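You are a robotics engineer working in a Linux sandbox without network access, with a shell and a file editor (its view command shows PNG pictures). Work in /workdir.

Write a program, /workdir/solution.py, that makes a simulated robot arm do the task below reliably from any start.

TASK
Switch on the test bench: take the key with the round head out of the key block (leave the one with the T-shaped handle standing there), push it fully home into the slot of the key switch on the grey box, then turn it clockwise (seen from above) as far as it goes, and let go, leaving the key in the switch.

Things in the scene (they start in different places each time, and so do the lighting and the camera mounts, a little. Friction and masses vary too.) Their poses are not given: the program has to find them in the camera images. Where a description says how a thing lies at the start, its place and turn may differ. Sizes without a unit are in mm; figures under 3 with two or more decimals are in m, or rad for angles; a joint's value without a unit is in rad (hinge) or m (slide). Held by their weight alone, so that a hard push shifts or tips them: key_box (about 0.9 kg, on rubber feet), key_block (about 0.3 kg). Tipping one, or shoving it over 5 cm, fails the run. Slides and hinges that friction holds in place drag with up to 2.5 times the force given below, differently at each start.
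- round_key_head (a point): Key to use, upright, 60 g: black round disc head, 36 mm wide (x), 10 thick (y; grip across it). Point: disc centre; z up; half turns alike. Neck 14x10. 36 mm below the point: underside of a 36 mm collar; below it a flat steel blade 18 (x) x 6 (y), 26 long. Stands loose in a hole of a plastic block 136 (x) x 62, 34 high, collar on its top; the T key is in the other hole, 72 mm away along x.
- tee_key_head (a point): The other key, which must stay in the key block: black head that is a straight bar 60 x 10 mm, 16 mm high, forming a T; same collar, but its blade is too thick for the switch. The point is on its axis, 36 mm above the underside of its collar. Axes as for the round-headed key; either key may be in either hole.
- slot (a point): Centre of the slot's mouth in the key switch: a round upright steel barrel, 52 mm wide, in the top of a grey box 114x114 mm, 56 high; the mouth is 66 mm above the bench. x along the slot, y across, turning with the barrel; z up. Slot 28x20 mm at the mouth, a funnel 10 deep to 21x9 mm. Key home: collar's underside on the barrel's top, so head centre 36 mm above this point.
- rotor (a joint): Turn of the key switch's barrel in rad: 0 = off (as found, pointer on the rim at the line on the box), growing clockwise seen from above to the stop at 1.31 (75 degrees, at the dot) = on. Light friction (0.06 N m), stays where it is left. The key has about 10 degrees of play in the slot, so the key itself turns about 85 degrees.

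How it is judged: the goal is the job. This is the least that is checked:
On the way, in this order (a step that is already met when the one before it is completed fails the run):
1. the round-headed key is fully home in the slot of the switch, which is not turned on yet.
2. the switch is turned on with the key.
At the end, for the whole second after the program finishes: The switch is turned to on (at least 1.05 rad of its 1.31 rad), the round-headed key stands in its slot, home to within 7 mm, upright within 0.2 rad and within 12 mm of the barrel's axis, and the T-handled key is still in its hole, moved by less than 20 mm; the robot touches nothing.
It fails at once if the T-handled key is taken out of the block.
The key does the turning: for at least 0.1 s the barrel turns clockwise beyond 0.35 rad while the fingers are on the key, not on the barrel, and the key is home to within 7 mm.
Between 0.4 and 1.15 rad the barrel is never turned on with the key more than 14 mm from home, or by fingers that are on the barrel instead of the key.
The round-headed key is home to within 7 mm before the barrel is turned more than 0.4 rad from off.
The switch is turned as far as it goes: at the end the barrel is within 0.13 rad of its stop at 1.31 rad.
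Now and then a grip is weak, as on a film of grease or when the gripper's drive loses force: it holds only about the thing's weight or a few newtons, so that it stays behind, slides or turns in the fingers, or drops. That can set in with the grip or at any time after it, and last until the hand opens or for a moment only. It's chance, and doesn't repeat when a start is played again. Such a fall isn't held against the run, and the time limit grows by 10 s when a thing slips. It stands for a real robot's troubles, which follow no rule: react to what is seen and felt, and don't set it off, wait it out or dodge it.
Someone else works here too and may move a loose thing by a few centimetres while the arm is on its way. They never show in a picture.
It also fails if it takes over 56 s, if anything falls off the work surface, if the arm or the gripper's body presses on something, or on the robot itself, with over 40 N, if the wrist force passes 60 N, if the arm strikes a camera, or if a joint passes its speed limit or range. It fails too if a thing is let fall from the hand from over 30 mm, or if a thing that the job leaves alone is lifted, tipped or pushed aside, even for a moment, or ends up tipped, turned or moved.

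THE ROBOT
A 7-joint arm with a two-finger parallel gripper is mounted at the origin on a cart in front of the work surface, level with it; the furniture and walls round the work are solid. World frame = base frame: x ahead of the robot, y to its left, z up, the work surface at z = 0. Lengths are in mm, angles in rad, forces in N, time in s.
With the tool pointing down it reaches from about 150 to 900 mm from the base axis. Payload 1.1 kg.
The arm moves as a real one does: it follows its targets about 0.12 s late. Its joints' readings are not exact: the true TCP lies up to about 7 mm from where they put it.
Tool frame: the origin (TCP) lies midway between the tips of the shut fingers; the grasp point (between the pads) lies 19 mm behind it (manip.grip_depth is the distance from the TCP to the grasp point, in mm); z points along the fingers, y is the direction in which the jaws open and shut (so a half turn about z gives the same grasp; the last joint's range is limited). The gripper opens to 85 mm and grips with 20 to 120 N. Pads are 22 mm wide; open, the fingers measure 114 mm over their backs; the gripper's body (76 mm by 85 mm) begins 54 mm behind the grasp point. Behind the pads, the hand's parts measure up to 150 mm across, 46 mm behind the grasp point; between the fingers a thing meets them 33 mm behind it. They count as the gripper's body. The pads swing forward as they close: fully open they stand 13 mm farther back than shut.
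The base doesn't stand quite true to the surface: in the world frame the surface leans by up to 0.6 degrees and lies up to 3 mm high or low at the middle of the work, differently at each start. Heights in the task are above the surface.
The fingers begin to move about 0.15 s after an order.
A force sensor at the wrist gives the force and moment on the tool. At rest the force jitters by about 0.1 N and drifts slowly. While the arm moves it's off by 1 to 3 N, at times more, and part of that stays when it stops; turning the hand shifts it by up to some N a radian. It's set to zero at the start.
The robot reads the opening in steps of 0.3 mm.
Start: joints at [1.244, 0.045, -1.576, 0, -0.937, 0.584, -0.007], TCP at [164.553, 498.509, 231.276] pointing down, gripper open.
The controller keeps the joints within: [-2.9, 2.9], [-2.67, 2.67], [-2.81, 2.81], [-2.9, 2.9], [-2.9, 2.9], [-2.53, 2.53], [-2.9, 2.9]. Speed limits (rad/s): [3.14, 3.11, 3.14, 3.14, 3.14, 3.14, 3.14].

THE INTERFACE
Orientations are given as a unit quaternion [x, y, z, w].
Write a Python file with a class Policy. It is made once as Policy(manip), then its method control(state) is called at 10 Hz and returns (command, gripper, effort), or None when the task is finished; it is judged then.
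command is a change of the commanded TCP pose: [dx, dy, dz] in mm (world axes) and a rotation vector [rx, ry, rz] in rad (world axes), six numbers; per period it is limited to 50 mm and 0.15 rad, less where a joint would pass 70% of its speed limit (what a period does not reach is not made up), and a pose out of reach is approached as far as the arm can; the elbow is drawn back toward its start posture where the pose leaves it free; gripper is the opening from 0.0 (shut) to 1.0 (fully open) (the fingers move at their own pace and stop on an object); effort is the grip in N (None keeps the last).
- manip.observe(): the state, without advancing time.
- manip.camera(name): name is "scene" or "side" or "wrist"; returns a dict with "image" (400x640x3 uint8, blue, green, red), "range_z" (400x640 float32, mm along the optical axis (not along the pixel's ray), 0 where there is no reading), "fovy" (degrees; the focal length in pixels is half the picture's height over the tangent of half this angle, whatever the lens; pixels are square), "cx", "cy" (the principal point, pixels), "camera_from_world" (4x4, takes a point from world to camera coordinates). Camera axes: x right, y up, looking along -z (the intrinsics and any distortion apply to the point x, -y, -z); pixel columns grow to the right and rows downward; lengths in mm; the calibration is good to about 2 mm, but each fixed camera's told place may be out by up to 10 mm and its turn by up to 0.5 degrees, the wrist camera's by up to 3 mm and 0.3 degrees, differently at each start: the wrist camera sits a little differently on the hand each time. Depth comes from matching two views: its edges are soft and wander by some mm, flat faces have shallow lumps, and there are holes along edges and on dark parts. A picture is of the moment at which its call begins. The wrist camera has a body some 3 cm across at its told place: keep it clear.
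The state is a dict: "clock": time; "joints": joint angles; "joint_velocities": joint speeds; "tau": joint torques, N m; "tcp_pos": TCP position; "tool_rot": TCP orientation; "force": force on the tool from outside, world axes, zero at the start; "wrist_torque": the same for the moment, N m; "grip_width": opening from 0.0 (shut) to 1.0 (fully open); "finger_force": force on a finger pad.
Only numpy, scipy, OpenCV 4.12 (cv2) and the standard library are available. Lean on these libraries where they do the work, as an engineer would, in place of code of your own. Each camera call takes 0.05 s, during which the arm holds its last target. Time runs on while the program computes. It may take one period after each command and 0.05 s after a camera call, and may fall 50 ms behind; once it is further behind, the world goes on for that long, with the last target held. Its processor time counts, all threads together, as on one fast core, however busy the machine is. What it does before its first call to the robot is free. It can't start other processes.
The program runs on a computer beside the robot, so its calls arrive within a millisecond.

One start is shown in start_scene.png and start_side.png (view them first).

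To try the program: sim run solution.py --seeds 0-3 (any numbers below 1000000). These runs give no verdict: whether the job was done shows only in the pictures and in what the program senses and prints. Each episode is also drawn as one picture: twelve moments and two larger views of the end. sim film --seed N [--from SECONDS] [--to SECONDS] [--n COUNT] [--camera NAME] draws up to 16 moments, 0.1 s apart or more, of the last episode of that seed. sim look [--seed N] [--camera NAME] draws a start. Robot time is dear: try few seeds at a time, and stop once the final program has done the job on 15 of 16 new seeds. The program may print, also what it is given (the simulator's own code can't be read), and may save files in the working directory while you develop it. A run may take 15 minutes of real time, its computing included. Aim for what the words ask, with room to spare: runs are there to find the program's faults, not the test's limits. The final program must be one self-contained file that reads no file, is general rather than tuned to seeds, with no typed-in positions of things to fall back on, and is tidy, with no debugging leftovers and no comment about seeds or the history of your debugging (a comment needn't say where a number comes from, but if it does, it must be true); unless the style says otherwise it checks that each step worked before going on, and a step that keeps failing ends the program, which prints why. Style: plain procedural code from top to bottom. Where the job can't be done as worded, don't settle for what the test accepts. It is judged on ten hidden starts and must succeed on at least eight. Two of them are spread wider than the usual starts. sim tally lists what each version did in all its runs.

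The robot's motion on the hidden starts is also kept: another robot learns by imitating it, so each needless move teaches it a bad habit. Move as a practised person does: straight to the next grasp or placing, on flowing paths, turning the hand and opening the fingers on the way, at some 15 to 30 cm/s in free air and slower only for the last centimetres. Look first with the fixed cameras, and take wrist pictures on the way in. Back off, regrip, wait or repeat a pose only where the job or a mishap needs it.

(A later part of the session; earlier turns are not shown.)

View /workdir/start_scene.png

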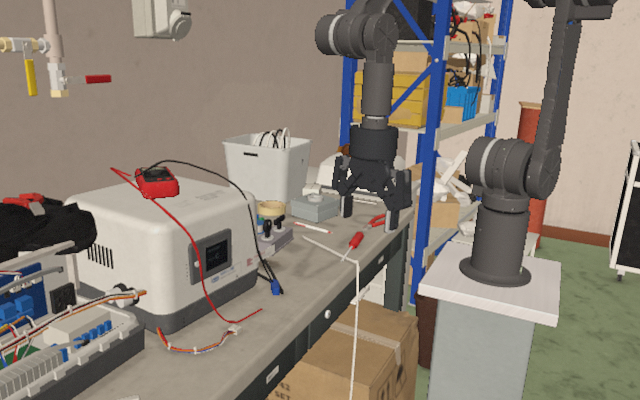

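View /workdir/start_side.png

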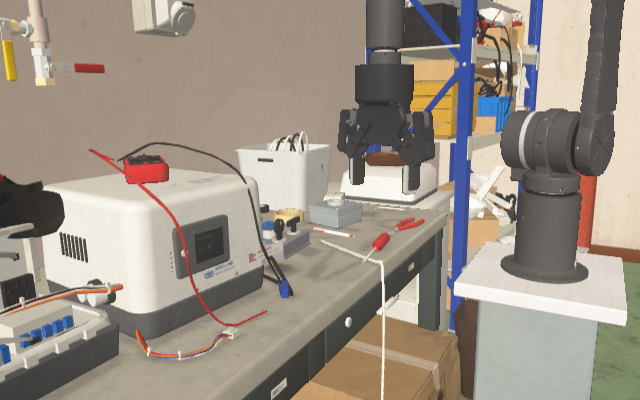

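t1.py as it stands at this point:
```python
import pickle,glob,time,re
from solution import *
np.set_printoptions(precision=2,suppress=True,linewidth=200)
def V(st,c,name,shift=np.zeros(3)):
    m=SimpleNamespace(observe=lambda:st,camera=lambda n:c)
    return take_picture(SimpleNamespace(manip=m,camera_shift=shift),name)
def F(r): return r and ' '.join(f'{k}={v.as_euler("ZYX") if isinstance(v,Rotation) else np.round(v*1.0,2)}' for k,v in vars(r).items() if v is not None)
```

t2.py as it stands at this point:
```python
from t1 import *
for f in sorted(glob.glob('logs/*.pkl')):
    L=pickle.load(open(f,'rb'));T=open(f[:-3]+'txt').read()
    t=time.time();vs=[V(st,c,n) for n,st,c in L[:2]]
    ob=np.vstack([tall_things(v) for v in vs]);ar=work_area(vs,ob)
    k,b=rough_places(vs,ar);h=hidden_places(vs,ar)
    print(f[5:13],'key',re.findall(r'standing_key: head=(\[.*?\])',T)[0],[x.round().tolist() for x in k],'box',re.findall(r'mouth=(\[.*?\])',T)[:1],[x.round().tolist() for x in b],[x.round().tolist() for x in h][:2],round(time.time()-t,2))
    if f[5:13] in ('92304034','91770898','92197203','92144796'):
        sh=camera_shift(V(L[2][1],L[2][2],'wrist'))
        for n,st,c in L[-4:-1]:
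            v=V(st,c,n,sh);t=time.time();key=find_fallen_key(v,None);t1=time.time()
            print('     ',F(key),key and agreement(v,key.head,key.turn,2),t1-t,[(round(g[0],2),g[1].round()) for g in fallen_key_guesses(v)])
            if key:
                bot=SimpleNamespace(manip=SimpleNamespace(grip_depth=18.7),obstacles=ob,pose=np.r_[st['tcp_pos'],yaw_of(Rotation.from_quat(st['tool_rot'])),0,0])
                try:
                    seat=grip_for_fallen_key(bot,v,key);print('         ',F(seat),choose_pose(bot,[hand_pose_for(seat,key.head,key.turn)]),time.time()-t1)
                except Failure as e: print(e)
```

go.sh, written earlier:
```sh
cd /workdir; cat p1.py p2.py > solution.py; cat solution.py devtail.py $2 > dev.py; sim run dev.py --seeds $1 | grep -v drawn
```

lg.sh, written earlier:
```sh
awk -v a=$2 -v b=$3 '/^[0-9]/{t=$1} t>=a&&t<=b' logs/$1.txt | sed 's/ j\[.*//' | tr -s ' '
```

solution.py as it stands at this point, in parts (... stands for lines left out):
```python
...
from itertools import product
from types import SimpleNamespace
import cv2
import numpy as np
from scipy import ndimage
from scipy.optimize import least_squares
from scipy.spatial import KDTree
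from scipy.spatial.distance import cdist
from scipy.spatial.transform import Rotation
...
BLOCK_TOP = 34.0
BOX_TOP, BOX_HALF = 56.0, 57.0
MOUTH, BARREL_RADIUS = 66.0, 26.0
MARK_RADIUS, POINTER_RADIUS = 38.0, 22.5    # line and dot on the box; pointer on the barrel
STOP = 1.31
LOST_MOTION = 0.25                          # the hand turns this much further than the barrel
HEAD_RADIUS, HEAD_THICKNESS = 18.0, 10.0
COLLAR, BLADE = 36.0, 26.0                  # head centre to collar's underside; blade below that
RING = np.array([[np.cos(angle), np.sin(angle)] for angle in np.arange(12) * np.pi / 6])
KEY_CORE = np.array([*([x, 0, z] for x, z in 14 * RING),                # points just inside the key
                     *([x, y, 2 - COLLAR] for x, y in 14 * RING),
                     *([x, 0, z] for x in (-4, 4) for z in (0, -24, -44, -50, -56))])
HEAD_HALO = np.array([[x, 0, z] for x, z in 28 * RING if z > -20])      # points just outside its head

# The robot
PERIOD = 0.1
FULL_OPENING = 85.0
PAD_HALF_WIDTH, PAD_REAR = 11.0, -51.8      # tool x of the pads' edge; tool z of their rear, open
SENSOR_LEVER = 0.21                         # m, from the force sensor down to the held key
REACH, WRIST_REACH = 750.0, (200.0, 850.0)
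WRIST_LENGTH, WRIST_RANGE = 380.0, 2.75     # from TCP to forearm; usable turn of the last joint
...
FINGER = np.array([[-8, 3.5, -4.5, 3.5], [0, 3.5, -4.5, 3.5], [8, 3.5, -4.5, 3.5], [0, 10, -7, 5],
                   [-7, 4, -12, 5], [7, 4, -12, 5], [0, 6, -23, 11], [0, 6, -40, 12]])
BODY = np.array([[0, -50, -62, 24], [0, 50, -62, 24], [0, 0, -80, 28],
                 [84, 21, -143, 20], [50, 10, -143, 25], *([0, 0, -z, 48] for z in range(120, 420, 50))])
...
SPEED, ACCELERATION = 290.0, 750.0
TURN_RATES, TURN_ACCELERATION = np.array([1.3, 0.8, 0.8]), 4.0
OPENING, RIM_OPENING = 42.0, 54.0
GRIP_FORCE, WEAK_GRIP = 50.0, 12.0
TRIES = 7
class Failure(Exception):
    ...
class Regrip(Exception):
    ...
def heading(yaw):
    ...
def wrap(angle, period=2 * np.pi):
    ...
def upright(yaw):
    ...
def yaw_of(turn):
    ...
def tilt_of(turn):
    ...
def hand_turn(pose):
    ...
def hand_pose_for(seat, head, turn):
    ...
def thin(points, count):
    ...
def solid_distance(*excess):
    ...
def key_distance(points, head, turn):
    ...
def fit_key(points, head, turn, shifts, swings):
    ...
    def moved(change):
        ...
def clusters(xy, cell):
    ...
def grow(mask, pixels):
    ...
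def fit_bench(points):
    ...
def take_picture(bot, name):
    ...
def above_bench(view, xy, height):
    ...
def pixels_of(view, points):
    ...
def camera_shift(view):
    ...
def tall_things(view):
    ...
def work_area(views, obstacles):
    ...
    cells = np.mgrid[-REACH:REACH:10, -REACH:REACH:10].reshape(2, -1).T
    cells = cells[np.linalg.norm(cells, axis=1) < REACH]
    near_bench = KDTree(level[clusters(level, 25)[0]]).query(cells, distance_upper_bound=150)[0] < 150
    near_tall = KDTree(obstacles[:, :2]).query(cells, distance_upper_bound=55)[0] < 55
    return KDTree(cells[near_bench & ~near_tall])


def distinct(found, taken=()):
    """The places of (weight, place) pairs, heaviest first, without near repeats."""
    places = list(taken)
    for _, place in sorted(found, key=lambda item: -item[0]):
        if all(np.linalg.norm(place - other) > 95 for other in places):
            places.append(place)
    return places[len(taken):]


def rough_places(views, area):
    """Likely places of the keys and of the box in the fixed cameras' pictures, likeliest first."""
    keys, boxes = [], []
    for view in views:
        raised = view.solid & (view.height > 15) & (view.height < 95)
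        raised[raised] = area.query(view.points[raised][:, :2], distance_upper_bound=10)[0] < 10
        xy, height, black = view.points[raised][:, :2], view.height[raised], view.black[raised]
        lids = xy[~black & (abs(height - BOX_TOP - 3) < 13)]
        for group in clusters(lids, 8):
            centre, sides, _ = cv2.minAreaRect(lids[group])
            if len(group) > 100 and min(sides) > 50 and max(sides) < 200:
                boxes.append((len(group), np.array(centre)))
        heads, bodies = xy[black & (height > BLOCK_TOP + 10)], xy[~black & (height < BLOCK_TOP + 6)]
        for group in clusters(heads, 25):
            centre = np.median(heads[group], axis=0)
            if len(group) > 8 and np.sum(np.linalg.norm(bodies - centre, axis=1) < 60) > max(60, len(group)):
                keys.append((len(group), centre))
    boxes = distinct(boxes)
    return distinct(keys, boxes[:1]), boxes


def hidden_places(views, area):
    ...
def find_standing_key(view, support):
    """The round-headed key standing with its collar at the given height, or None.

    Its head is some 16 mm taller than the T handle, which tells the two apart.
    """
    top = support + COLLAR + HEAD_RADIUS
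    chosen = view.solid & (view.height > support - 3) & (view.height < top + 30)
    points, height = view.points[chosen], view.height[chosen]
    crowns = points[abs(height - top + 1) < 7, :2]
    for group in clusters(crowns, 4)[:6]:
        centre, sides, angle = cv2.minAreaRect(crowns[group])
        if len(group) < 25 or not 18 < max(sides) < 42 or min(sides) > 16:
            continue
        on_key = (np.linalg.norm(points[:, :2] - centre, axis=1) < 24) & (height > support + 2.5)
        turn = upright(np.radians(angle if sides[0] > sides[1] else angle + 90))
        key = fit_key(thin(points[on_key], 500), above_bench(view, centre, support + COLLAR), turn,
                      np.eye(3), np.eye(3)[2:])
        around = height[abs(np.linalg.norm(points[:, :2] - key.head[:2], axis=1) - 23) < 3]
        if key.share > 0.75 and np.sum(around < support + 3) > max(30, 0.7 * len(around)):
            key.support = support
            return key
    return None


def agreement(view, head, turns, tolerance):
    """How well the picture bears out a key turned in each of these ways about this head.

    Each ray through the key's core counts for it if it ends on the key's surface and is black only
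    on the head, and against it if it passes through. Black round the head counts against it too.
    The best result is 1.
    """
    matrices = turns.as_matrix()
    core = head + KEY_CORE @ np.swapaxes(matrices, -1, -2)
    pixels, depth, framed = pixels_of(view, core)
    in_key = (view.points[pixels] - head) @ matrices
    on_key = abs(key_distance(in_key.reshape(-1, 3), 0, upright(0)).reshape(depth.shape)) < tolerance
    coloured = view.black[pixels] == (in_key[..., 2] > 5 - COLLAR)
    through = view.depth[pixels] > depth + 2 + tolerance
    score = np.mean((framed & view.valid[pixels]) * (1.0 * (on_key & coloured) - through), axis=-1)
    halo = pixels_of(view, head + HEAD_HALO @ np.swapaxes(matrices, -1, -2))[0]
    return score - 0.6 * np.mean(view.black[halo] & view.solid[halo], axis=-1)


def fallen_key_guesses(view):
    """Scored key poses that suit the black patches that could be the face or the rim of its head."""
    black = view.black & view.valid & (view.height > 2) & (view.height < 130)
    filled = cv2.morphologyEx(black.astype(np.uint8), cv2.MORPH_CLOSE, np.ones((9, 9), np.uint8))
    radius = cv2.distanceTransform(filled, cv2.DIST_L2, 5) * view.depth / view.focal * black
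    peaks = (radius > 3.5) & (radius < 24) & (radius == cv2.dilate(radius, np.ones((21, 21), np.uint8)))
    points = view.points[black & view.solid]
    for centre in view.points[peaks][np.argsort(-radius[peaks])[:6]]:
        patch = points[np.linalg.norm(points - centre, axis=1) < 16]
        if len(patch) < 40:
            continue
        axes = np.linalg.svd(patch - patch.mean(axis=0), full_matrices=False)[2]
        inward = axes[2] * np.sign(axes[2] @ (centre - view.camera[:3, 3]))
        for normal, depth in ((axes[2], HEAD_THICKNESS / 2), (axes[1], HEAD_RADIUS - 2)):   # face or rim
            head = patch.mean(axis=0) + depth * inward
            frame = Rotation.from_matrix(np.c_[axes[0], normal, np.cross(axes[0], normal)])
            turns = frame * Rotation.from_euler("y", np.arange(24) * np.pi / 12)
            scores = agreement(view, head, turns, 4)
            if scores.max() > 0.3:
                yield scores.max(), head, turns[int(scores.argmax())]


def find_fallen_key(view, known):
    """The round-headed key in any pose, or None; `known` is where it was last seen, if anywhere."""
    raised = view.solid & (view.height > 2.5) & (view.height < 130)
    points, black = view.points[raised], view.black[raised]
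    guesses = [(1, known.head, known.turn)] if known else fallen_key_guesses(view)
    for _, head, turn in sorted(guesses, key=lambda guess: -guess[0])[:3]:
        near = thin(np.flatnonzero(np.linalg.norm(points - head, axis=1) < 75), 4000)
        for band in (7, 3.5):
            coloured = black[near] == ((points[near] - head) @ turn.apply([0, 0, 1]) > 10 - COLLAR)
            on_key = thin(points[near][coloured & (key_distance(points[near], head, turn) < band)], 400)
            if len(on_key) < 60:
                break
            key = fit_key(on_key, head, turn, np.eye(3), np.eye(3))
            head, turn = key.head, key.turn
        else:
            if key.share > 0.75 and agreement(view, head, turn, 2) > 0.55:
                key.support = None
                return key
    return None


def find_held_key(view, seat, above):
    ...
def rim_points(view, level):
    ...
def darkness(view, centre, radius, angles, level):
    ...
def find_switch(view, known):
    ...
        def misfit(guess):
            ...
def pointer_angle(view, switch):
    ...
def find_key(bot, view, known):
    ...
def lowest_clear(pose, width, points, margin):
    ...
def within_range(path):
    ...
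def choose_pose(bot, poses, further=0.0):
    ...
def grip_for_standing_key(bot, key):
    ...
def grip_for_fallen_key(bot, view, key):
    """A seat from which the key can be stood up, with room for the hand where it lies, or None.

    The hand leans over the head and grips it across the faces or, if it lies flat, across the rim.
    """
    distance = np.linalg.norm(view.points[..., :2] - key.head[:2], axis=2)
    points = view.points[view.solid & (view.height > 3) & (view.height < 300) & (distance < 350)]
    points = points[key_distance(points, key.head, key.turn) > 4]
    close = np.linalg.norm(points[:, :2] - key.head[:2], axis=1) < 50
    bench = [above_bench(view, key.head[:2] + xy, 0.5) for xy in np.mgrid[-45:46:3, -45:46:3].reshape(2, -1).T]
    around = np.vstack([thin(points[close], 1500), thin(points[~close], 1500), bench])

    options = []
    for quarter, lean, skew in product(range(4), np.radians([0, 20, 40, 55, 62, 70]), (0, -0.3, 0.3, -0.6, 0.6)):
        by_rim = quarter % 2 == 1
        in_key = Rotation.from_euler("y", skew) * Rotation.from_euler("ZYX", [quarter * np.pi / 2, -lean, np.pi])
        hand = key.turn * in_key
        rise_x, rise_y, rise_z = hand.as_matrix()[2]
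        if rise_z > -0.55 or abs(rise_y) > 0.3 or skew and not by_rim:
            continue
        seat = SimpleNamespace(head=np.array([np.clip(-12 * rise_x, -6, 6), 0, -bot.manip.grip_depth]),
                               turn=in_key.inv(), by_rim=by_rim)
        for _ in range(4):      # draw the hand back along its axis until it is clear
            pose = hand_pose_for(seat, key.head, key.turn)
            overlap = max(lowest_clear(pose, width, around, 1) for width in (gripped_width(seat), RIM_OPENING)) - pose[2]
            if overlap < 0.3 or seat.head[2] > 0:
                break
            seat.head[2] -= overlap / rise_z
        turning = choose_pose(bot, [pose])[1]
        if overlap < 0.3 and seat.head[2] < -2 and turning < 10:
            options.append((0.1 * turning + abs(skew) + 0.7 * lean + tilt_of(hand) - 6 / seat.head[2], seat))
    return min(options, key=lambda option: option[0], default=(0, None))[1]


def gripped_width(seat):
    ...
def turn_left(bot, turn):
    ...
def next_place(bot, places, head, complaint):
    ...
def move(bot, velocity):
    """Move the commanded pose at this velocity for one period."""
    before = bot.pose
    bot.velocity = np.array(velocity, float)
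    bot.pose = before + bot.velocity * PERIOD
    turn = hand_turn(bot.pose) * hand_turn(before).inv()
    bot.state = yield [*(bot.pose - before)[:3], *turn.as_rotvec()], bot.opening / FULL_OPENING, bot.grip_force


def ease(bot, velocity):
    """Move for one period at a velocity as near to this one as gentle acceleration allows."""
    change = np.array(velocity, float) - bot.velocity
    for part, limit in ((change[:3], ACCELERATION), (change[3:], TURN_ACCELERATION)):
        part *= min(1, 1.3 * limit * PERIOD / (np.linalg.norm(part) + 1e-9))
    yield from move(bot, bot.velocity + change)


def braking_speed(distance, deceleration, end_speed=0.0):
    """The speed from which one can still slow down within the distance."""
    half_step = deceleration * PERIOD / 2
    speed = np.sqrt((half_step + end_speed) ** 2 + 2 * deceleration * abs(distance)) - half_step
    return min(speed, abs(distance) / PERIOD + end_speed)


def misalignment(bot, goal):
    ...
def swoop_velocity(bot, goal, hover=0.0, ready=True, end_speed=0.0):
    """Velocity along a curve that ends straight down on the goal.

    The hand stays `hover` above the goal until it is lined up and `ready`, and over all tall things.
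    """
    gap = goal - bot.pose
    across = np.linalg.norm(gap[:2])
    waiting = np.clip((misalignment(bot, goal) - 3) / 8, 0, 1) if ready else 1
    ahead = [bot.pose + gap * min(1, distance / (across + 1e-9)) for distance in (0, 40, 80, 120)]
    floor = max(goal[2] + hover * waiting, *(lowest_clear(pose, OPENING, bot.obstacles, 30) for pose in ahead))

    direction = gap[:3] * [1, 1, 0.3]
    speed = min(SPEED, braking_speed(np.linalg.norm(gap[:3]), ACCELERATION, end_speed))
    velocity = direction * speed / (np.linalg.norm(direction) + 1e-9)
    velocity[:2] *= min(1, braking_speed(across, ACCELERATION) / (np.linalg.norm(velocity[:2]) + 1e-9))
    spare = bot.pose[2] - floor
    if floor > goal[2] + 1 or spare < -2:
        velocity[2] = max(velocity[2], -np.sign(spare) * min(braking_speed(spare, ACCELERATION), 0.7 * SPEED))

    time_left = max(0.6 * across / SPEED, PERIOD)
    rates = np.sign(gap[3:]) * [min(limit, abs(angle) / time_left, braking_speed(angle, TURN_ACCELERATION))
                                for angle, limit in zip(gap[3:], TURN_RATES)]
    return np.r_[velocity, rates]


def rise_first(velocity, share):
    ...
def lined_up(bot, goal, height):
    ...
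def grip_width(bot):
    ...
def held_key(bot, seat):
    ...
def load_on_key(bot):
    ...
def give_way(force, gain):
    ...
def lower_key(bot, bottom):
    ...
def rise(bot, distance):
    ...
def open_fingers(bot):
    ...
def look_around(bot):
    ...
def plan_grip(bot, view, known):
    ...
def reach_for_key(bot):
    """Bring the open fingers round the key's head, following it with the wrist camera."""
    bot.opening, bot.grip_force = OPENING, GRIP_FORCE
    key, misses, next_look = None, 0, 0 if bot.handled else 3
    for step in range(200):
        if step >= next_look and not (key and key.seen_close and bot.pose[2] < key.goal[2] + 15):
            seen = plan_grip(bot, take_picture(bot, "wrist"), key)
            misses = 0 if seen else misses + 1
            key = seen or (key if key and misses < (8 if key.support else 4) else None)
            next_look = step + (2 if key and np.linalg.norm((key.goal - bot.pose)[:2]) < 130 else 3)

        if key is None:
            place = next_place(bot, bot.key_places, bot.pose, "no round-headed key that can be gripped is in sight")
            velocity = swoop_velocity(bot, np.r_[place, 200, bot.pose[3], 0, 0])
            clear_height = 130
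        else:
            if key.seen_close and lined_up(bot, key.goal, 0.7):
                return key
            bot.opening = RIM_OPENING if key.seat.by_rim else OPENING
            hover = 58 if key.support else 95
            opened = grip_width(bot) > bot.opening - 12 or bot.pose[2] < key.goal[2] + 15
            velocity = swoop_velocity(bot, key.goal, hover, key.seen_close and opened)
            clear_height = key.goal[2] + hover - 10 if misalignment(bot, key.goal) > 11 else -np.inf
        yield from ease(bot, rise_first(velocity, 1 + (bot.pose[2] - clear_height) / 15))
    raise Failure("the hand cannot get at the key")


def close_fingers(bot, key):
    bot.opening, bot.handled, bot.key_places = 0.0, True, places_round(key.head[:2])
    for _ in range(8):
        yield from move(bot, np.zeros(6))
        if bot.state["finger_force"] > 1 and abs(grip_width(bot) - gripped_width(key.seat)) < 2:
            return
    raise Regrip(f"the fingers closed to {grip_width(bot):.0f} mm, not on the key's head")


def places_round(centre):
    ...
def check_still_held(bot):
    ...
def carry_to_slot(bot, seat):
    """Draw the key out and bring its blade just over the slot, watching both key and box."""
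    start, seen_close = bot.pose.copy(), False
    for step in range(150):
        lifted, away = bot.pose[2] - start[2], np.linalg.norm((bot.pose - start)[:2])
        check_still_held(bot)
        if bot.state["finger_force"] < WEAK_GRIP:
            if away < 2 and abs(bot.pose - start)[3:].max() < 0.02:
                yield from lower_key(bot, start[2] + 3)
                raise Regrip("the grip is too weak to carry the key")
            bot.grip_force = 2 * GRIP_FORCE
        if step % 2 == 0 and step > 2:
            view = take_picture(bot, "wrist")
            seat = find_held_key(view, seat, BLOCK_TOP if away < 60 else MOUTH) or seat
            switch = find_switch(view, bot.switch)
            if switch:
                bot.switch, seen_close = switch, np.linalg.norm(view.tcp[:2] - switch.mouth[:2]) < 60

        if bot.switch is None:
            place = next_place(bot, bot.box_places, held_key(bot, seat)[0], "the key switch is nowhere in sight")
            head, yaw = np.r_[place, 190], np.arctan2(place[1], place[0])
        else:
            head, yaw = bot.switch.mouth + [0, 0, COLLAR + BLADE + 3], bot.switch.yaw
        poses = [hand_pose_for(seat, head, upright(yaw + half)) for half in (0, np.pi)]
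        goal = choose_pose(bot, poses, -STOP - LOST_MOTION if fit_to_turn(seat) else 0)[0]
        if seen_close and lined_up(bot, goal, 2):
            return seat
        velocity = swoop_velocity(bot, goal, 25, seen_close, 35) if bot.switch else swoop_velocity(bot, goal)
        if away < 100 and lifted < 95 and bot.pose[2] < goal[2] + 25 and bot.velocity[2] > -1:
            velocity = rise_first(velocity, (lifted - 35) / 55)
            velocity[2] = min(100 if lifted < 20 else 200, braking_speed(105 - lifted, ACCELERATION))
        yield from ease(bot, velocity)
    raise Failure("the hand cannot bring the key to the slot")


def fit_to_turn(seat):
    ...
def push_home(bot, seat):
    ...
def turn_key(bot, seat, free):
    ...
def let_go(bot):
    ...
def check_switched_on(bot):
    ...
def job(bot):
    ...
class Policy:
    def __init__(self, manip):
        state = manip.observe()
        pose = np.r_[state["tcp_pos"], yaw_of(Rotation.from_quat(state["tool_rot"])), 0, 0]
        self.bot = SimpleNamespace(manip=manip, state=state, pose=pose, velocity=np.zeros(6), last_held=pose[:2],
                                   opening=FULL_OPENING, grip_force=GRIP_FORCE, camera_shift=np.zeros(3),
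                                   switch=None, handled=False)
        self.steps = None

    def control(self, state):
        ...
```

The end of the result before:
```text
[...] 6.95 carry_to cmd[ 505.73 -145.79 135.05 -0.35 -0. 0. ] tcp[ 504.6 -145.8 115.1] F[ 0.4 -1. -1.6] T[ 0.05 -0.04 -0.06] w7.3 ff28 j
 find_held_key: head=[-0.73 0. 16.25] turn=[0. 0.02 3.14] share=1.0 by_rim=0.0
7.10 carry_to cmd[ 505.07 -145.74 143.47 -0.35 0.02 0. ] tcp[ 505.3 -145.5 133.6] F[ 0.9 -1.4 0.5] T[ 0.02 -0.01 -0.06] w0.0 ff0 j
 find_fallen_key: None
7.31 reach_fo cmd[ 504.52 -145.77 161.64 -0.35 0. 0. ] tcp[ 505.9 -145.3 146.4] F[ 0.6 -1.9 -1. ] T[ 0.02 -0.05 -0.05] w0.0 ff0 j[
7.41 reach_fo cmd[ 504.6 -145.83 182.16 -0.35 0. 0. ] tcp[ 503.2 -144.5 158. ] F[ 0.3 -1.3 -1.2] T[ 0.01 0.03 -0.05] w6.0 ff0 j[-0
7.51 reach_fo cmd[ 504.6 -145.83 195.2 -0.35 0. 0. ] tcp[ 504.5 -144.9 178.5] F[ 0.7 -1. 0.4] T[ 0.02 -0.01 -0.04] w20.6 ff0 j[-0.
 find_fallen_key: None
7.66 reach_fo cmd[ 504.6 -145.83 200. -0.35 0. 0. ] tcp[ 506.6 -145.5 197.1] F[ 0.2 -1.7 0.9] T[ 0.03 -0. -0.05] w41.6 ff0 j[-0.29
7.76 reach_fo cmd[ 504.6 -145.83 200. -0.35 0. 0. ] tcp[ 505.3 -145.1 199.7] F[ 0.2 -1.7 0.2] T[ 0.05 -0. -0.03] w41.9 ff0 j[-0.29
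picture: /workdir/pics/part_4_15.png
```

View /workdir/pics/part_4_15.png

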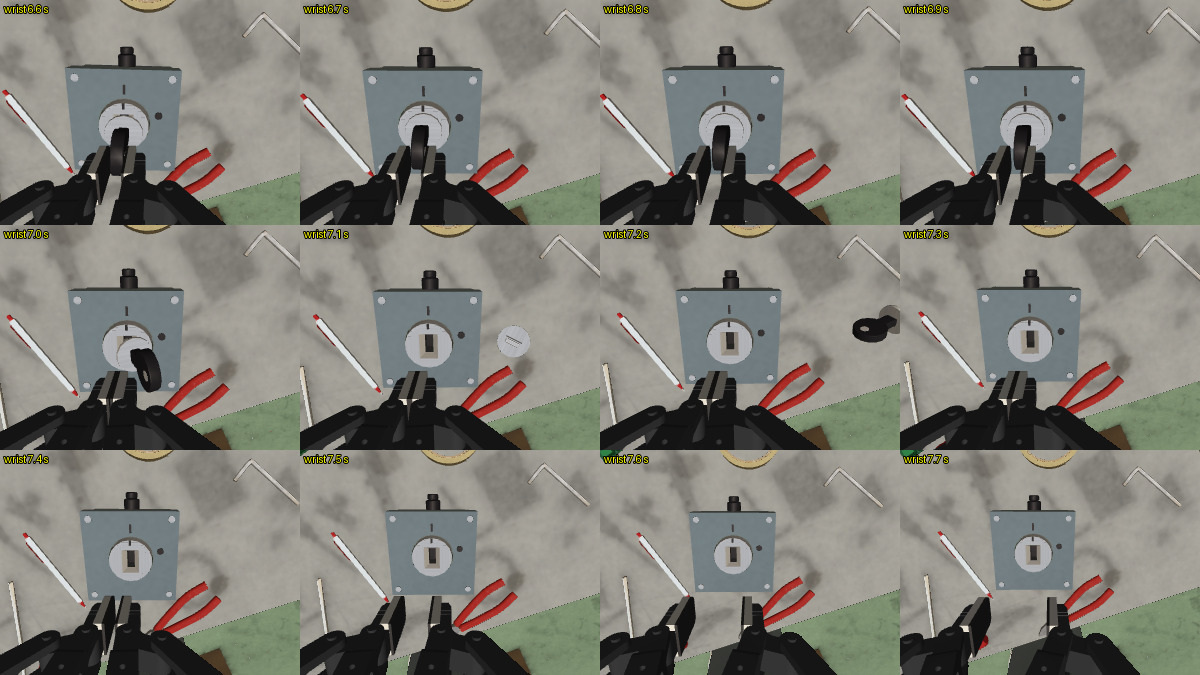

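```bash
cd /workdir; python3 - <<'E'
s=open('solution.py').read()
def rep(a,b):
    global s
    assert s.count(a)==1,a
    s=s.replace(a,b)
def between(a,b,new):
    global s
    i=s.index(a);j=s.index(b,i);s=s[:i]+new+s[j:]
between('def fallen_key_guesses(','def find_fallen_key','''def fallen_key_guesses(view):
    """Scored resting poses of the key that suit the black patches that could be its head."""
    black = view.black & view.valid & (view.height > 2) & (view.height < 130)
    filled = cv2.morphologyEx(black.astype(np.uint8), cv2.MORPH_CLOSE, np.ones((9, 9), np.uint8))
    radius = cv2.distanceTransform(filled, cv2.DIST_L2, 5) * view.depth / view.focal * black
    peaks = (radius > 3.5) & (radius < 24) & (radius == cv2.dilate(radius, np.ones((21, 21), np.uint8)))
    points = view.points[black & view.solid]
    for centre in distinct(zip(radius[peaks], view.points[peaks]), 20)[:12]:
        patch = points[np.linalg.norm(points - centre, axis=1) < 22]
        if len(patch) < 40:
            continue
        under_face = patch.mean(axis=0) - [0, 0, HEAD_THICKNESS / 2]
        under_crown = patch[patch[:, 2] > patch[:, 2].max() - 5].mean(axis=0) - [0, 0, HEAD_RADIUS - 2]
        for head, turns in ((under_face, LYING_FLAT), (under_crown, ON_EDGE), (under_crown, STANDING)):
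            scores = agreement(view, head, turns, 4)
            if scores.max() > 0.3:
                yield scores.max(), head, turns[int(scores.argmax())]


''')
rep('''HEAD_HALO =''','''LYING_FLAT, ON_EDGE, STANDING = (                                       # how it comes to rest
    Rotation.from_euler("ZYX", [[yaw, pitch, roll] for yaw in np.arange(24) * np.pi / 12])
    for pitch, roll in ((0, 1.82), (np.pi / 2, 0), (0, 0)))
HEAD_HALO =''')
between('def distinct(','def rough_places','''def distinct(found, spacing, taken=()):
    """The places of (weight, place) pairs, heaviest first, without near repeats."""
    places = list(taken)
    for _, place in sorted(found, key=lambda item: -item[0]):
        if all(np.linalg.norm(place - other) > spacing for other in places):
            places.append(place)
    return places[len(taken):]


''')
rep("distinct(boxes)","distinct(boxes, 95)");rep("distinct(keys, boxes[:1])","distinct(keys, 95, boxes[:1])")
rep('''    score = np.mean((framed & view.valid[pixels]) * (1.0 * (on_key & coloured) - through), axis=-1)
''','''    in_bench = core[..., 2] < above_bench(view, head[:2], -tolerance)[2]
    score = np.mean((framed & view.valid[pixels]) * (1.0 * (on_key & coloured) - 4 / tolerance * through) - in_bench,
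                    axis=-1)
''')
rep('''against it if it passes through. Black round the head counts against it too.
    The best result is 1.''','''against it if it passes through. Black round the head, and parts that would
    be inside the bench, count against it too. The best result is 1.''')
rep("gripped_width(key.seat)) < 2","gripped_width(key.seat)) < 4")
rep("            bot.grip_force = 2 * GRIP_FORCE\n","")
rep('''        if bot.state["finger_force"] < WEAK_GRIP:
            if away < 2 and abs(bot.pose - start)[3:].max() < 0.02:
                yield from lower_key(bot, start[2] + 3)
                raise Regrip("the grip is too weak to carry the key")
''','''        if bot.state["finger_force"] < WEAK_GRIP and misalignment(bot, start) < 2:
            yield from lower_key(bot, start[2] + 3)
            raise Regrip("the grip is too weak to carry the key")
''')
rep("bot.opening, bot.grip_force = OPENING, GRIP_FORCE","bot.opening = OPENING")
rep("FULL_OPENING, bot.grip_force","FULL_OPENING, GRIP_FORCE");rep(" grip_force=GRIP_FORCE,","")
rep("switch=None, handled=False","switch=None, handled=False, drifted=False")
rep('''    bot.pose = before + bot.velocity * PERIOD
''','''    bot.pose = before + bot.velocity * PERIOD
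    bot.drifted |= abs(bot.pose[4:]).max() > 0.25 and abs(bot.velocity[4:]).max() > 0.4
''')
rep('''def braking_speed(''','''def true_up(bot, goal):
    """Once over the goal after a wide tilt, stop and take the pose from the arm.

    Joint speed limits can cut such a motion short, and what is lost is not made up.
    """
    if bot.drifted and misalignment(bot, goal) < 3 and abs(bot.velocity[2]) < 30:
        for _ in range(3):
            yield from move(bot, np.zeros(6))
        angles = Rotation.from_quat(bot.state["tool_rot"]).as_euler("ZYX") - [0, 0, np.pi]
        bot.pose = np.r_[bot.state["tcp_pos"], bot.pose[3:] + wrap(angles - bot.pose[3:])]
        bot.drifted = False


def braking_speed(''')
rep("/ 8, 0, 1) if ready else 1","/ 8, 0, 1) if ready and not bot.drifted else 1")
rep('''                return key
            bot.opening =''','''                return key
            yield from true_up(bot, key.goal)
            bot.opening =''')
rep('''        if seen_close and lined_up(bot, goal, 2):
            return seat
        velocity = swoop_velocity(bot, goal, 25, seen_close, 35) if''','''        waited = waited + 1 if misalignment(bot, goal) < 3 else 0
        ready = bot.switch is not None and (seen_close or waited > 6)
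        fallen_in = away > 50 and bot.pose[2] < goal[2] - 10 and misalignment(bot, goal) < 6
        if ready and (lined_up(bot, goal, 2) or fallen_in):
            return seat
        yield from true_up(bot, goal)
        velocity = swoop_velocity(bot, goal, 25, ready, 35) if''')
rep("start, seen_close = bot.pose.copy(), False","start, seen_close, waited = bot.pose.copy(), False, 0")
rep("+ 0.7 * lean +","+ 1.3 * lean +")
open('solution.py','w').write(s)
E
cat > t2.py <<'E'
from t1 import *
for t in ('92304034','91770898','92197203','92144796'):
    L=pickle.load(open(f'old/{t}.pkl','rb'))
    sh=camera_shift(V(L[2][1],L[2][2],'wrist'))
    for n,st,c in L[-4:-1]:
        v=V(st,c,n,sh);t0=time.time();key=find_fallen_key(v,None);t1=time.time()
        print(t,F(key),key and agreement(v,key.head,key.turn,2),round(t1-t0,2),[(round(g[0],2),g[1].round().tolist()) for g in sorted(fallen_key_guesses(v),key=lambda g:-g[0])[:3]])
E
OMP_NUM_THREADS=1 python3 t2.py 2>&1| sed 's/np.float64//g'; rm logs/*; sed -i 's/%16+6/%9+7/' hk_drop.py; bash go.sh 16-19 hk_drop.py
```

```text
92304034 None None 0.24 [((0.59), [554.0, -114.0, 38.0]), ((0.35), [620.0, 78.0, 14.0]), ((0.32), [553.0, -113.0, 37.0])]
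92304034 head=[656.3   67.6   10.31] turn=[ 2.64 -0.    1.81] share=0.95 0.8823529411764706 0.15 [((0.82), [660.0, 66.0, 9.0]), ((0.53), [554.0, -111.0, 37.0]), ((0.5), [551.0, 34.0, 17.0])]
92304034 head=[661.34  73.86   9.47] turn=[ 2.63 -0.    1.82] share=0.99 0.8823529411764706 0.13 [((0.82), [663.0, 70.0, 9.0]), ((0.5), [551.0, 34.0, 16.0]), ((0.5), [554.0, -110.0, 36.0])]
91770898 None None 0.24 [((0.32), [549.0, -102.0, 34.0]), ((0.31), [531.0, -95.0, 33.0])]
91770898 head=[ 535.79 -137.14   73.42] turn=[-3.04  0.43 -1.44] share=0.99 0.6764705882352942 0.31 [((0.4), [516.0, -151.0, 42.0]), ((0.37), [502.0, -149.0, 40.0]), ((0.34), [541.0, -137.0, 65.0])]
91770898 None None 0.28 [((0.52), [551.0, -121.0, 55.0]), ((0.5), [500.0, -146.0, 37.0]), ((0.41), [551.0, -121.0, 55.0])]
92197203 None None 0.19 [((0.62), [512.0, -191.0, 42.0]), ((0.32), [514.0, -192.0, 40.0])]
92197203 None None 0.11 [((0.5), [510.0, -189.0, 40.0])]
92197203 None None 0.2 [((0.5), [510.0, -187.0, 38.0]), ((0.31), [521.0, -225.0, 43.0])]
92144796 None None 0.04 []
92144796 None None 0.15 [((0.46), [569.0, -256.0, 29.0])]
92144796 head=[525.3  -90.17   7.97] turn=[ 0.49 -0.01  1.82] share=0.97 0.9411764705882353 0.1 [((0.97), [526.0, -88.0, 8.0]), ((0.43), [511.0, -250.0, 30.0]), ((0.41), [569.0, -256.0, 32.0])]
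seed 16: ran (22.46 s, 0.06 s of it while the program computed)
  peaks (forces smoothed over 0.04 s; joint_speed as a share of its limit): {'wrist_N': 26.27, 'joint_speed': 0.63}; upsets: ['key_box was moved 20 mm at 3.3 s']
  printed:
    forced drop at 4.65 [543.77   1.65 170.76]
    At 5.4 s the key slipped out of the fingers.
    At 5.4 s the key lies where the hand has no room.
    At 15.2 s the key is home, but not held so that it can be turned.
    The switch is on.
    log 03672749
seed 17: ran (22.45 s)
  peaks (forces smoothed over 0.04 s; joint_speed as a share of its limit): {'wrist_N': 20.72, 'joint_speed': 0.63}
  printed:
    forced drop at 4.35 [486.78  58.79 171.49]
    At 5.0 s the key slipped out of the fingers.
    At 14.4 s the key is home, but not held so that it can be turned.
    The switch is on.
    log 03717455
seed 18: ran (25.82 s, 0.12 s of it while the program computed)
  peaks (forces smoothed over 0.04 s; joint_speed as a share of its limit): {'wrist_N': 27.41, 'joint_speed': 0.55}; upsets: ['key_box was moved 35 mm at 5.3 s']
  printed:
    forced drop at 5.5 [ 506.34 -192.18  176.15]
    At 6.2 s the key slipped out of the fingers.
    At 18.2 s the key is home, but not held so that it can be turned.
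    The switch is on.
    log 04235665
seed 19: ran (24.89 s, 0.19 s of it while the program computed)
  peaks (forces smoothed over 0.04 s; joint_speed as a share of its limit): {'wrist_N': 22.95, 'joint_speed': 0.63}
  printed:
    forced drop at 4.05 [485.19 154.69 151.06]
    At 4.7 s the key slipped out of the fingers.
    At 17.3 s the key is home, but not held so that it can be turned.
    The switch is on.
    log 04257415
4 run
```

View /workdir/pics/film_last.png

```bash
cd /workdir; ls -t pics | head -5; sim film --seed 18 --from 6 --to 24 --n 16 --camera side; bash lg.sh 04235665 6 26 | grep -v -e standing -e switch -e held| sed 's/ T\[.*\] w/ w/;s/ j\[.*//' | awk 'NR%2==0 || /^ /'
```

```text
The path /workdir/pics/film_last.png does not exist. Please provide a valid path.
```

```text
film_38_19.png
film_38_18.png
film_38_17.png
film_38_16.png
part_4_15.png
picture: /workdir/pics/part_5_18.png
6.10 carry_to cmd[ 499.24 -248.65 137.65 0.15 0.01 0. ] tcp[ 487.6 -258.6 153.4] F[-0.1 0.7 -0. ] w7.0 ff0
 find_fallen_key: None
6.50 reach_fo cmd[ 497.82 -247.95 154.58 -0.08 0. 0. ] tcp[ 500.5 -246. 144. ] F[ 2.1 0.4 -0.9] w6.0 ff0
 find_fallen_key: None
6.85 reach_fo cmd[ 487.61 -258.63 199.42 -0.08 0. 0. ] tcp[ 488.3 -258.6 189.7] F[ 1. 0.8 -0.1] w41.9 ff0
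 find_fallen_key: None
7.25 reach_fo cmd[ 516.86 -258.63 200.56 -0.08 0. 0. ] tcp[ 495.3 -258.9 203.7] F[-0.7 -0.1 0.4] w41.9 ff0
 find_fallen_key: None
7.60 reach_fo cmd[ 596.71 -258.63 200.38 -0.08 0. 0. ] tcp[ 568.4 -259.1 203.2] F[ 1.7 1. -0.2] w41.9 ff0
 find_fallen_key: None
7.95 reach_fo cmd[ 617.61 -258.63 200. -0.08 0. 0. ] tcp[ 614.9 -258.8 201.6] F[ 1.4 -0.1 -0. ] w41.9 ff0
 find_fallen_key: None
8.30 reach_fo cmd[ 576.42 -217.44 199.81 -0.08 0. 0. ] tcp[ 599.2 -239.3 199.6] F[ 1.9 -0.7 -0.4] w41.9 ff0
 find_fallen_key: None
8.65 reach_fo cmd[ 515.39 -156.41 199.86 -0.08 0. 0. ] tcp[ 539.8 -179.3 201.2] F[1.2 0.5 0.2] w41.9 ff0
 find_fallen_key: head=[ 374.65 -298.17 6.78] turn=[2.04 0.02 1.81] share=0.97
 grip_for_fallen_key: head=[ 6. 0. -5.26] turn=[-1.85 -0.1 -1.91] by_rim=1.0
8.97 reach_fo cmd[ 485.08 -136.46 197.83 -0.06 0.04 -0.01] tcp[ 500.6 -140.1 201.6] F[2.8 0.3 0.4] w41.9 ff0
9.18 reach_fo cmd[ 453.78 -154.58 187.56 0.02 0.2 -0.05] tcp[ 470.6 -140.3 194.6] F[ 0.5 1.3 -0.4] w53.9 ff0
 find_fallen_key: head=[ 374.86 -297.54 6.58] turn=[ 1.98 -0.02 1.81] share=0.97
9.32 reach_fo cmd[ 439.48 -177.7 178.73 0.04 0.28 -0.05] tcp[ 453.4 -154.2 186.8] F[1.8 2. 0.4] w53.9 ff0
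9.53 reach_fo cmd[ 411.78 -223.88 157.23 0.07 0.44 -0.06] tcp[ 428.6 -194.7 170.6] F[0.3 0.7 0.7] w53.9 ff0
 find_fallen_key: head=[ 374.28 -295.97 6.44] turn=[2.01 0.02 1.81] share=0.99
9.68 reach_fo cmd[ 398.31 -245.69 143.67 0.08 0.51 -0.08] tcp[ 412. -222.1 155.5] F[2. 0.9 0.1] w53.9 ff0
 find_fallen_key: head=[ 373.42 -295.7 6.59] turn=[ 2.02 -0.01 1.81] share=1.0
10.03 reach_fo cmd[ 367.61 -293.92 100.86 0.12 0.58 -0.07] tcp[ 378.4 -277.8 115.7] F[ 1.2 0.6 -0.2] w53.9 ff0
 find_fallen_key: head=[ 373.14 -296.2 6.53] turn=[2.01 0.01 1.81] share=1.0
10.18 reach_fo cmd[ 364.14 -299.31 98.13 0.1 0.58 -0.1 ] tcp[ 367. -292.8 102.5] F[-0. -0.1 -0.1] w53.9 ff0
10.38 true_up cmd[ 364.14 -299.31 98.13 0.1 0.58 -0.1 ] tcp[ 363.6 -298.3 98.1] F[ 0.3 0.6 -0.1] w53.9 ff0
10.57 reach_fo cmd[ 364.4 -298.22 88.21 0.1 0.58 -0.1 ] tcp[ 364.6 -299. 97.2] F[0.3 0.6 0.5] w53.9 ff0
 find_fallen_key: head=[ 373.29 -296.31 6.65] turn=[ 2.02 -0. 1.81] share=1.0
10.72 reach_fo cmd[ 365.2 -297.75 68.73 0.12 0.58 -0.08] tcp[ 365.7 -299.4 89.4] F[0.4 0. 1.4] w53.9 ff0
 find_fallen_key: head=[ 373.24 -296.53 6.63] turn=[2. 0. 1.81] share=1.0
11.07 reach_fo cmd[ 365.44 -297.73 9.42 0.1 0.58 -0.09] tcp[ 365.8 -298.7 26.1] F[ 1.1 -0. -0.2] w53.9 ff0
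11.28 close_fi cmd[ 365.44 -297.73 5.51 0.1 0.58 -0.09] tcp[ 365.1 -298. 7.4] F[ 0.7 0.4 -0.2] w53.9 ff0
11.47 close_fi cmd[ 365.44 -297.73 5.51 0.1 0.58 -0.09] tcp[ 365.7 -298.2 6.5] F[1.4 1.5 6.2] w33.6 ff39
11.68 carry_to cmd[ 365.44 -297.73 25.26 0.1 0.58 -0.09] tcp[ 365.5 -297.7 10.8] F[ 0.6 0.8 -0.6] w32.9 ff50
11.88 carry_to cmd[ 365.44 -297.73 55.01 0.1 0.58 -0.09] tcp[ 364.2 -297.8 34. ] F[ 0.2 0.9 -1.5] w32.9 ff50
12.12 carry_to cmd[ 388.51 -288.39 94.67 0.2 0.51 -0.02] tcp[ 372.2 -295.7 72.6] F[ 0. 0.1 -1.7] w32.9 ff50
12.38 carry_to cmd[ 438.94 -268.07 129.17 0.45 0.36 0.13] tcp[ 408.9 -279.4 108.6] F[-1.1 0.7 -2.5] w32.9 ff50
12.62 carry_to cmd[ 485.01 -249.22 149.24 0.67 0.2 0.29] tcp[ 460.8 -258.3 145. ] F[-0.1 0.7 0.2] w32.9 ff50
12.88 carry_to cmd[ 502.02 -242.41 148.62 0.73 0.04 0.45] tcp[ 496.4 -244.1 155.1] F[ 1.9 -0.1 0.1] w32.9 ff50
13.12 carry_to cmd[ 500.82 -244. 148.43 0.71 -0.12 0.58] tcp[ 502.6 -242.9 153.3] F[-0.1 1. 0.5] w32.9 ff50
13.38 carry_to cmd[ 500.99 -244.31 148.3 0.74 -0.28 0.57] tcp[ 503.2 -245.6 153.1] F[0.1 1.1 0.7] w32.9 ff50
13.62 carry_to cmd[ 500.96 -244.26 148.5 0.71 -0.44 0.61] tcp[ 503.5 -245.2 155.3] F[0.1 1. 1.2] w32.9 ff50
13.88 carry_to cmd[ 501.06 -245.33 148.79 0.75 -0.6 0.56] tcp[ 503.2 -246.8 154.5] F[0.2 1. 0.1] w32.9 ff50
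14.12 carry_to cmd[ 500.49 -245.24 148.92 0.7 -0.76 0.6 ] tcp[ 503.6 -247.2 156.1] F[0.6 0.3 1.2] w32.9 ff50
14.38 carry_to cmd[ 500.54 -245.98 148.97 0.73 -0.92 0.57] tcp[ 503.5 -248.6 155. ] F[0. 0.9 1.1] w32.9 ff50
14.62 true_up cmd[ 500.47 -246.4 149.13 0.73 -0.99 0.57] tcp[ 503.1 -249.3 154.9] F[-0.3 1.5 0.7] w32.9 ff50
14.82 true_up cmd[ 500.47 -246.4 149.13 0.73 -0.99 0.57] tcp[ 501.8 -248. 152.1] F[0.4 0.8 0.4] w32.9 ff50
15.07 carry_to cmd[ 500.29 -246.3 133.91 0.7 -1.03 0.61] tcp[ 500.1 -245.5 140.7] F[0.3 0.4 0.9] w32.9 ff50
15.32 carry_to cmd[ 500.36 -246.58 123.04 0.7 -1.01 0.61] tcp[ 498.1 -243.6 121.8] F[ 0.2 1.1 -0.4] w32.9 ff50
15.57 carry_to cmd[ 500.45 -246.52 143.22 0.76 -1.03 0.56] tcp[ 499.5 -245.8 125.7] F[ 1. 0.6 -0.9] w32.9 ff50
15.82 carry_to cmd[ 500.63 -247.01 149.05 0.72 -1.02 0.61] tcp[ 500. -246.2 146.1] F[0.7 0.8 1.2] w32.9 ff50
16.02 true_up cmd[ 500.63 -247.01 149.05 0.72 -1.02 0.61] tcp[ 499.5 -246. 147.3] F[0.1 1.1 0.6] w32.9 ff50
16.23 carry_to cmd[ 500.17 -246.6 137.71 0.72 -1.02 0.61] tcp[ 499.4 -245.9 147.1] F[0.4 1. 1.3] w32.9 ff50
16.48 lower_ke cmd[ 500.68 -246.97 121.95 0.73 -1.02 0.6 ] tcp[ 501.6 -247.3 130.2] F[ 0.8 1.1 -0.2] w32.9 ff50
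16.68 lower_ke cmd[ 500.68 -246.97 114.75 0.73 -1.02 0.6 ] tcp[ 501.5 -247.5 119.4] F[0.1 0.7 0.9] w32.9 ff50
16.88 lower_ke cmd[ 500.68 -246.97 107.55 0.73 -1.02 0.6 ] tcp[ 501.2 -247.1 111.6] F[0.5 0.5 0.6] w32.9 ff50
17.07 lower_ke cmd[ 500.68 -246.97 100.35 0.73 -1.02 0.6 ] tcp[ 501. -246.9 104.1] F[0.4 0.9 0.6] w32.9 ff50
17.27 lower_ke cmd[ 500.68 -246.97 95.33 0.73 -1.02 0.6 ] tcp[ 500.9 -246.8 97. ] F[0.4 0.7 0.4] w32.9 ff50
17.48 lower_ke cmd[ 500.68 -246.97 93.33 0.73 -1.02 0.6 ] tcp[ 500.8 -246.6 94.6] F[-0. -0.5 8.3] w32.9 ff50
17.73 open_fin cmd[ 500.68 -246.97 93.33 0.73 -1.02 0.6 ] tcp[ 500.9 -246.7 94. ] F[0. 0.6 0.8] w38.6 ff0
17.93 rise cmd[ 500.68 -246.97 122.58 0.73 -1.02 0.6 ] tcp[ 500.9 -246.9 97.2] F[ 0.6 1.1 -1. ] w53.9 ff0
18.12 rise cmd[ 500.68 -246.97 154.49 0.73 -1.02 0.6 ] tcp[ 500.6 -244.5 135.4] F[0.7 1.7 3.1] w53.9 ff0
18.38 reach_fo cmd[ 502.13 -246.98 152.52 0.69 -1. 0.57] tcp[ 501.2 -246.7 157.3] F[0.6 0.2 1.7] w53.9 ff0
18.62 reach_fo cmd[ 503.12 -247.18 139.32 0.49 -0.87 0.45] tcp[ 503. -246.3 143.3] F[1.3 0.6 1.1] w41.9 ff0
18.88 reach_fo cmd[ 503.24 -247.47 139.72 0.23 -0.71 0.29] tcp[ 503. -245.9 141.6] F[1. 0.9 0.2] w41.9 ff0
19.12 reach_fo cmd[ 502.39 -247.35 139.8 -0.03 -0.55 0.13] tcp[ 504.1 -247.3 143.2] F[2. 0.3 0.8] w41.9 ff0
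19.38 reach_fo cmd[ 502.37 -247.2 139.97 -0.25 -0.39 0.01] tcp[ 502.4 -245.4 142.3] F[1.7 0.8 0.8] w41.9 ff0
19.62 reach_fo cmd[ 502.59 -246.91 140.09 -0.32 -0.23 -0. ] tcp[ 502. -245.2 141.5] F[2.3 0. 0.9] w41.9 ff0
19.88 reach_fo cmd[ 502.77 -246.41 140.05 -0.31 -0.07 0. ] tcp[ 503.6 -247. 142. ] F[1.1 0.7 0.7] w41.9 ff0
20.07 true_up cmd[ 502.77 -246.41 140.05 -0.31 -0.07 0. ] tcp[ 504. -247. 141.] F[2.1 0.4 0.4] w41.9 ff0
20.27 reach_fo cmd[ 502.77 -246.41 140.05 -0.16 -0.16 0.22] tcp[ 501.9 -246. 139.6] F[1.6 0.8 0.3] w41.9 ff0
20.52 reach_fo cmd[ 502.69 -245.87 139.92 -0.29 -0.03 0.08] tcp[ 499.8 -245.3 138.4] F[ 1.3 1.2 -0. ] w41.9 ff0
20.77 reach_fo cmd[ 502.73 -245.52 110.67 -0.33 0.01 -0.01] tcp[ 502.1 -244.9 130.4] F[2.2 1.1 0.2] w41.9 ff0
21.02 reach_fo cmd[ 502.67 -244.99 83.15 -0.31 -0. 0. ] tcp[ 503.7 -244.7 97.9] F[ 1.5 0.9 -1. ] w41.9 ff0
21.23 close_fi cmd[ 502.67 -244.99 81.46 -0.31 -0. 0. ] tcp[ 501.6 -244.8 81. ] F[ 1.2 0.3 -0.1] w41.9 ff0
21.43 close_fi cmd[ 502.67 -244.99 81.46 -0.31 -0. 0. ] tcp[ 502.9 -245.2 80.8] F[2. 0.4 0.1] w21.3 ff0
21.62 lower_ke cmd[ 502.67 -244.99 80.46 -0.31 -0. 0. ] tcp[ 503.3 -245.3 80.9] F[0.8 0.5 4.8] w9.3 ff51
21.88 turn_key cmd[ 502.65 -245.03 79.46 -0.35 -0. 0. ] tcp[ 503.5 -245.4 80.8] F[-0.7 1.7 12.8] w9.3 ff52
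22.07 turn_key cmd[ 502.4 -245.11 79.46 -0.54 -0. 0. ] tcp[ 503.5 -245.1 80.7] F[-1.6 3.5 15.6] w9.3 ff52
22.27 turn_key cmd[ 501.87 -244.67 79.52 -0.76 -0. 0. ] tcp[ 503.7 -244.6 80.7] F[-1.1 3.6 20.2] w9.3 ff53
22.48 turn_key cmd[ 501.25 -244.22 80. -0.98 -0. 0. ] tcp[ 503.5 -244.9 80.6] F[-1.6 2.8 28.2] w9.3 ff54
22.68 turn_key cmd[ 500.65 -243.9 80.89 -1.2 -0. 0. ] tcp[ 503.2 -245. 80.7] F[ 0.4 0.7 20.8] w9.3 ff53
22.88 turn_key cmd[ 500.39 -243.94 81.09 -1.42 -0. 0. ] tcp[ 502.8 -245.1 80.8] F[ 1.4 -0.6 18.1] w9.3 ff53
23.07 turn_key cmd[ 500.13 -243.97 81.15 -1.64 -0. 0. ] tcp[ 502.5 -245.2 80.8] F[ 2.1 0.4 17. ] w9.3 ff53
23.27 turn_key cmd[ 499.94 -243.94 81.17 -1.81 -0. 0. ] tcp[ 502.2 -245.2 80.8] F[ 1.4 -1.5 17.5] w9.3 ff53
23.48 turn_key cmd[ 499.87 -243.93 81.17 -1.87 -0. 0. ] tcp[ 502. -245.2 80.8] F[ 0.8 -1.7 17.8] w9.3 ff53
23.68 turn_key cmd[ 499.83 -243.91 81.22 -1.91 -0. 0. ] tcp[ 502. -245.1 80.8] F[ 1.2 -1.1 17.8] w9.3 ff53
23.88 open_fin cmd[ 499.81 -243.91 81.24 -1.93 -0. 0. ] tcp[ 501.9 -245.1 80.8] F[ 1.5 -0.9 17.6] w9.3 ff53
24.07 rise cmd[ 499.81 -243.91 90.99 -1.93 -0. 0. ] tcp[ 500.2 -244. 79. ] F[ 2.7 -1.6 -0.1] w29.9 ff0
24.27 rise cmd[ 499.81 -243.91 130.2 -1.93 -0. 0. ] tcp[ 497.5 -242.6 102.3] F[ 1.8 -1.7 0.2] w41.9 ff0
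24.48 rise cmd[ 499.81 -243.91 146.24 -1.93 -0. 0. ] tcp[ 501.5 -244.5 139.3] F[ 2. -1.9 0.9] w41.9 ff0
 pointer_angle: 1.3200000000000014
```

View /workdir/pics/part_5_18.png

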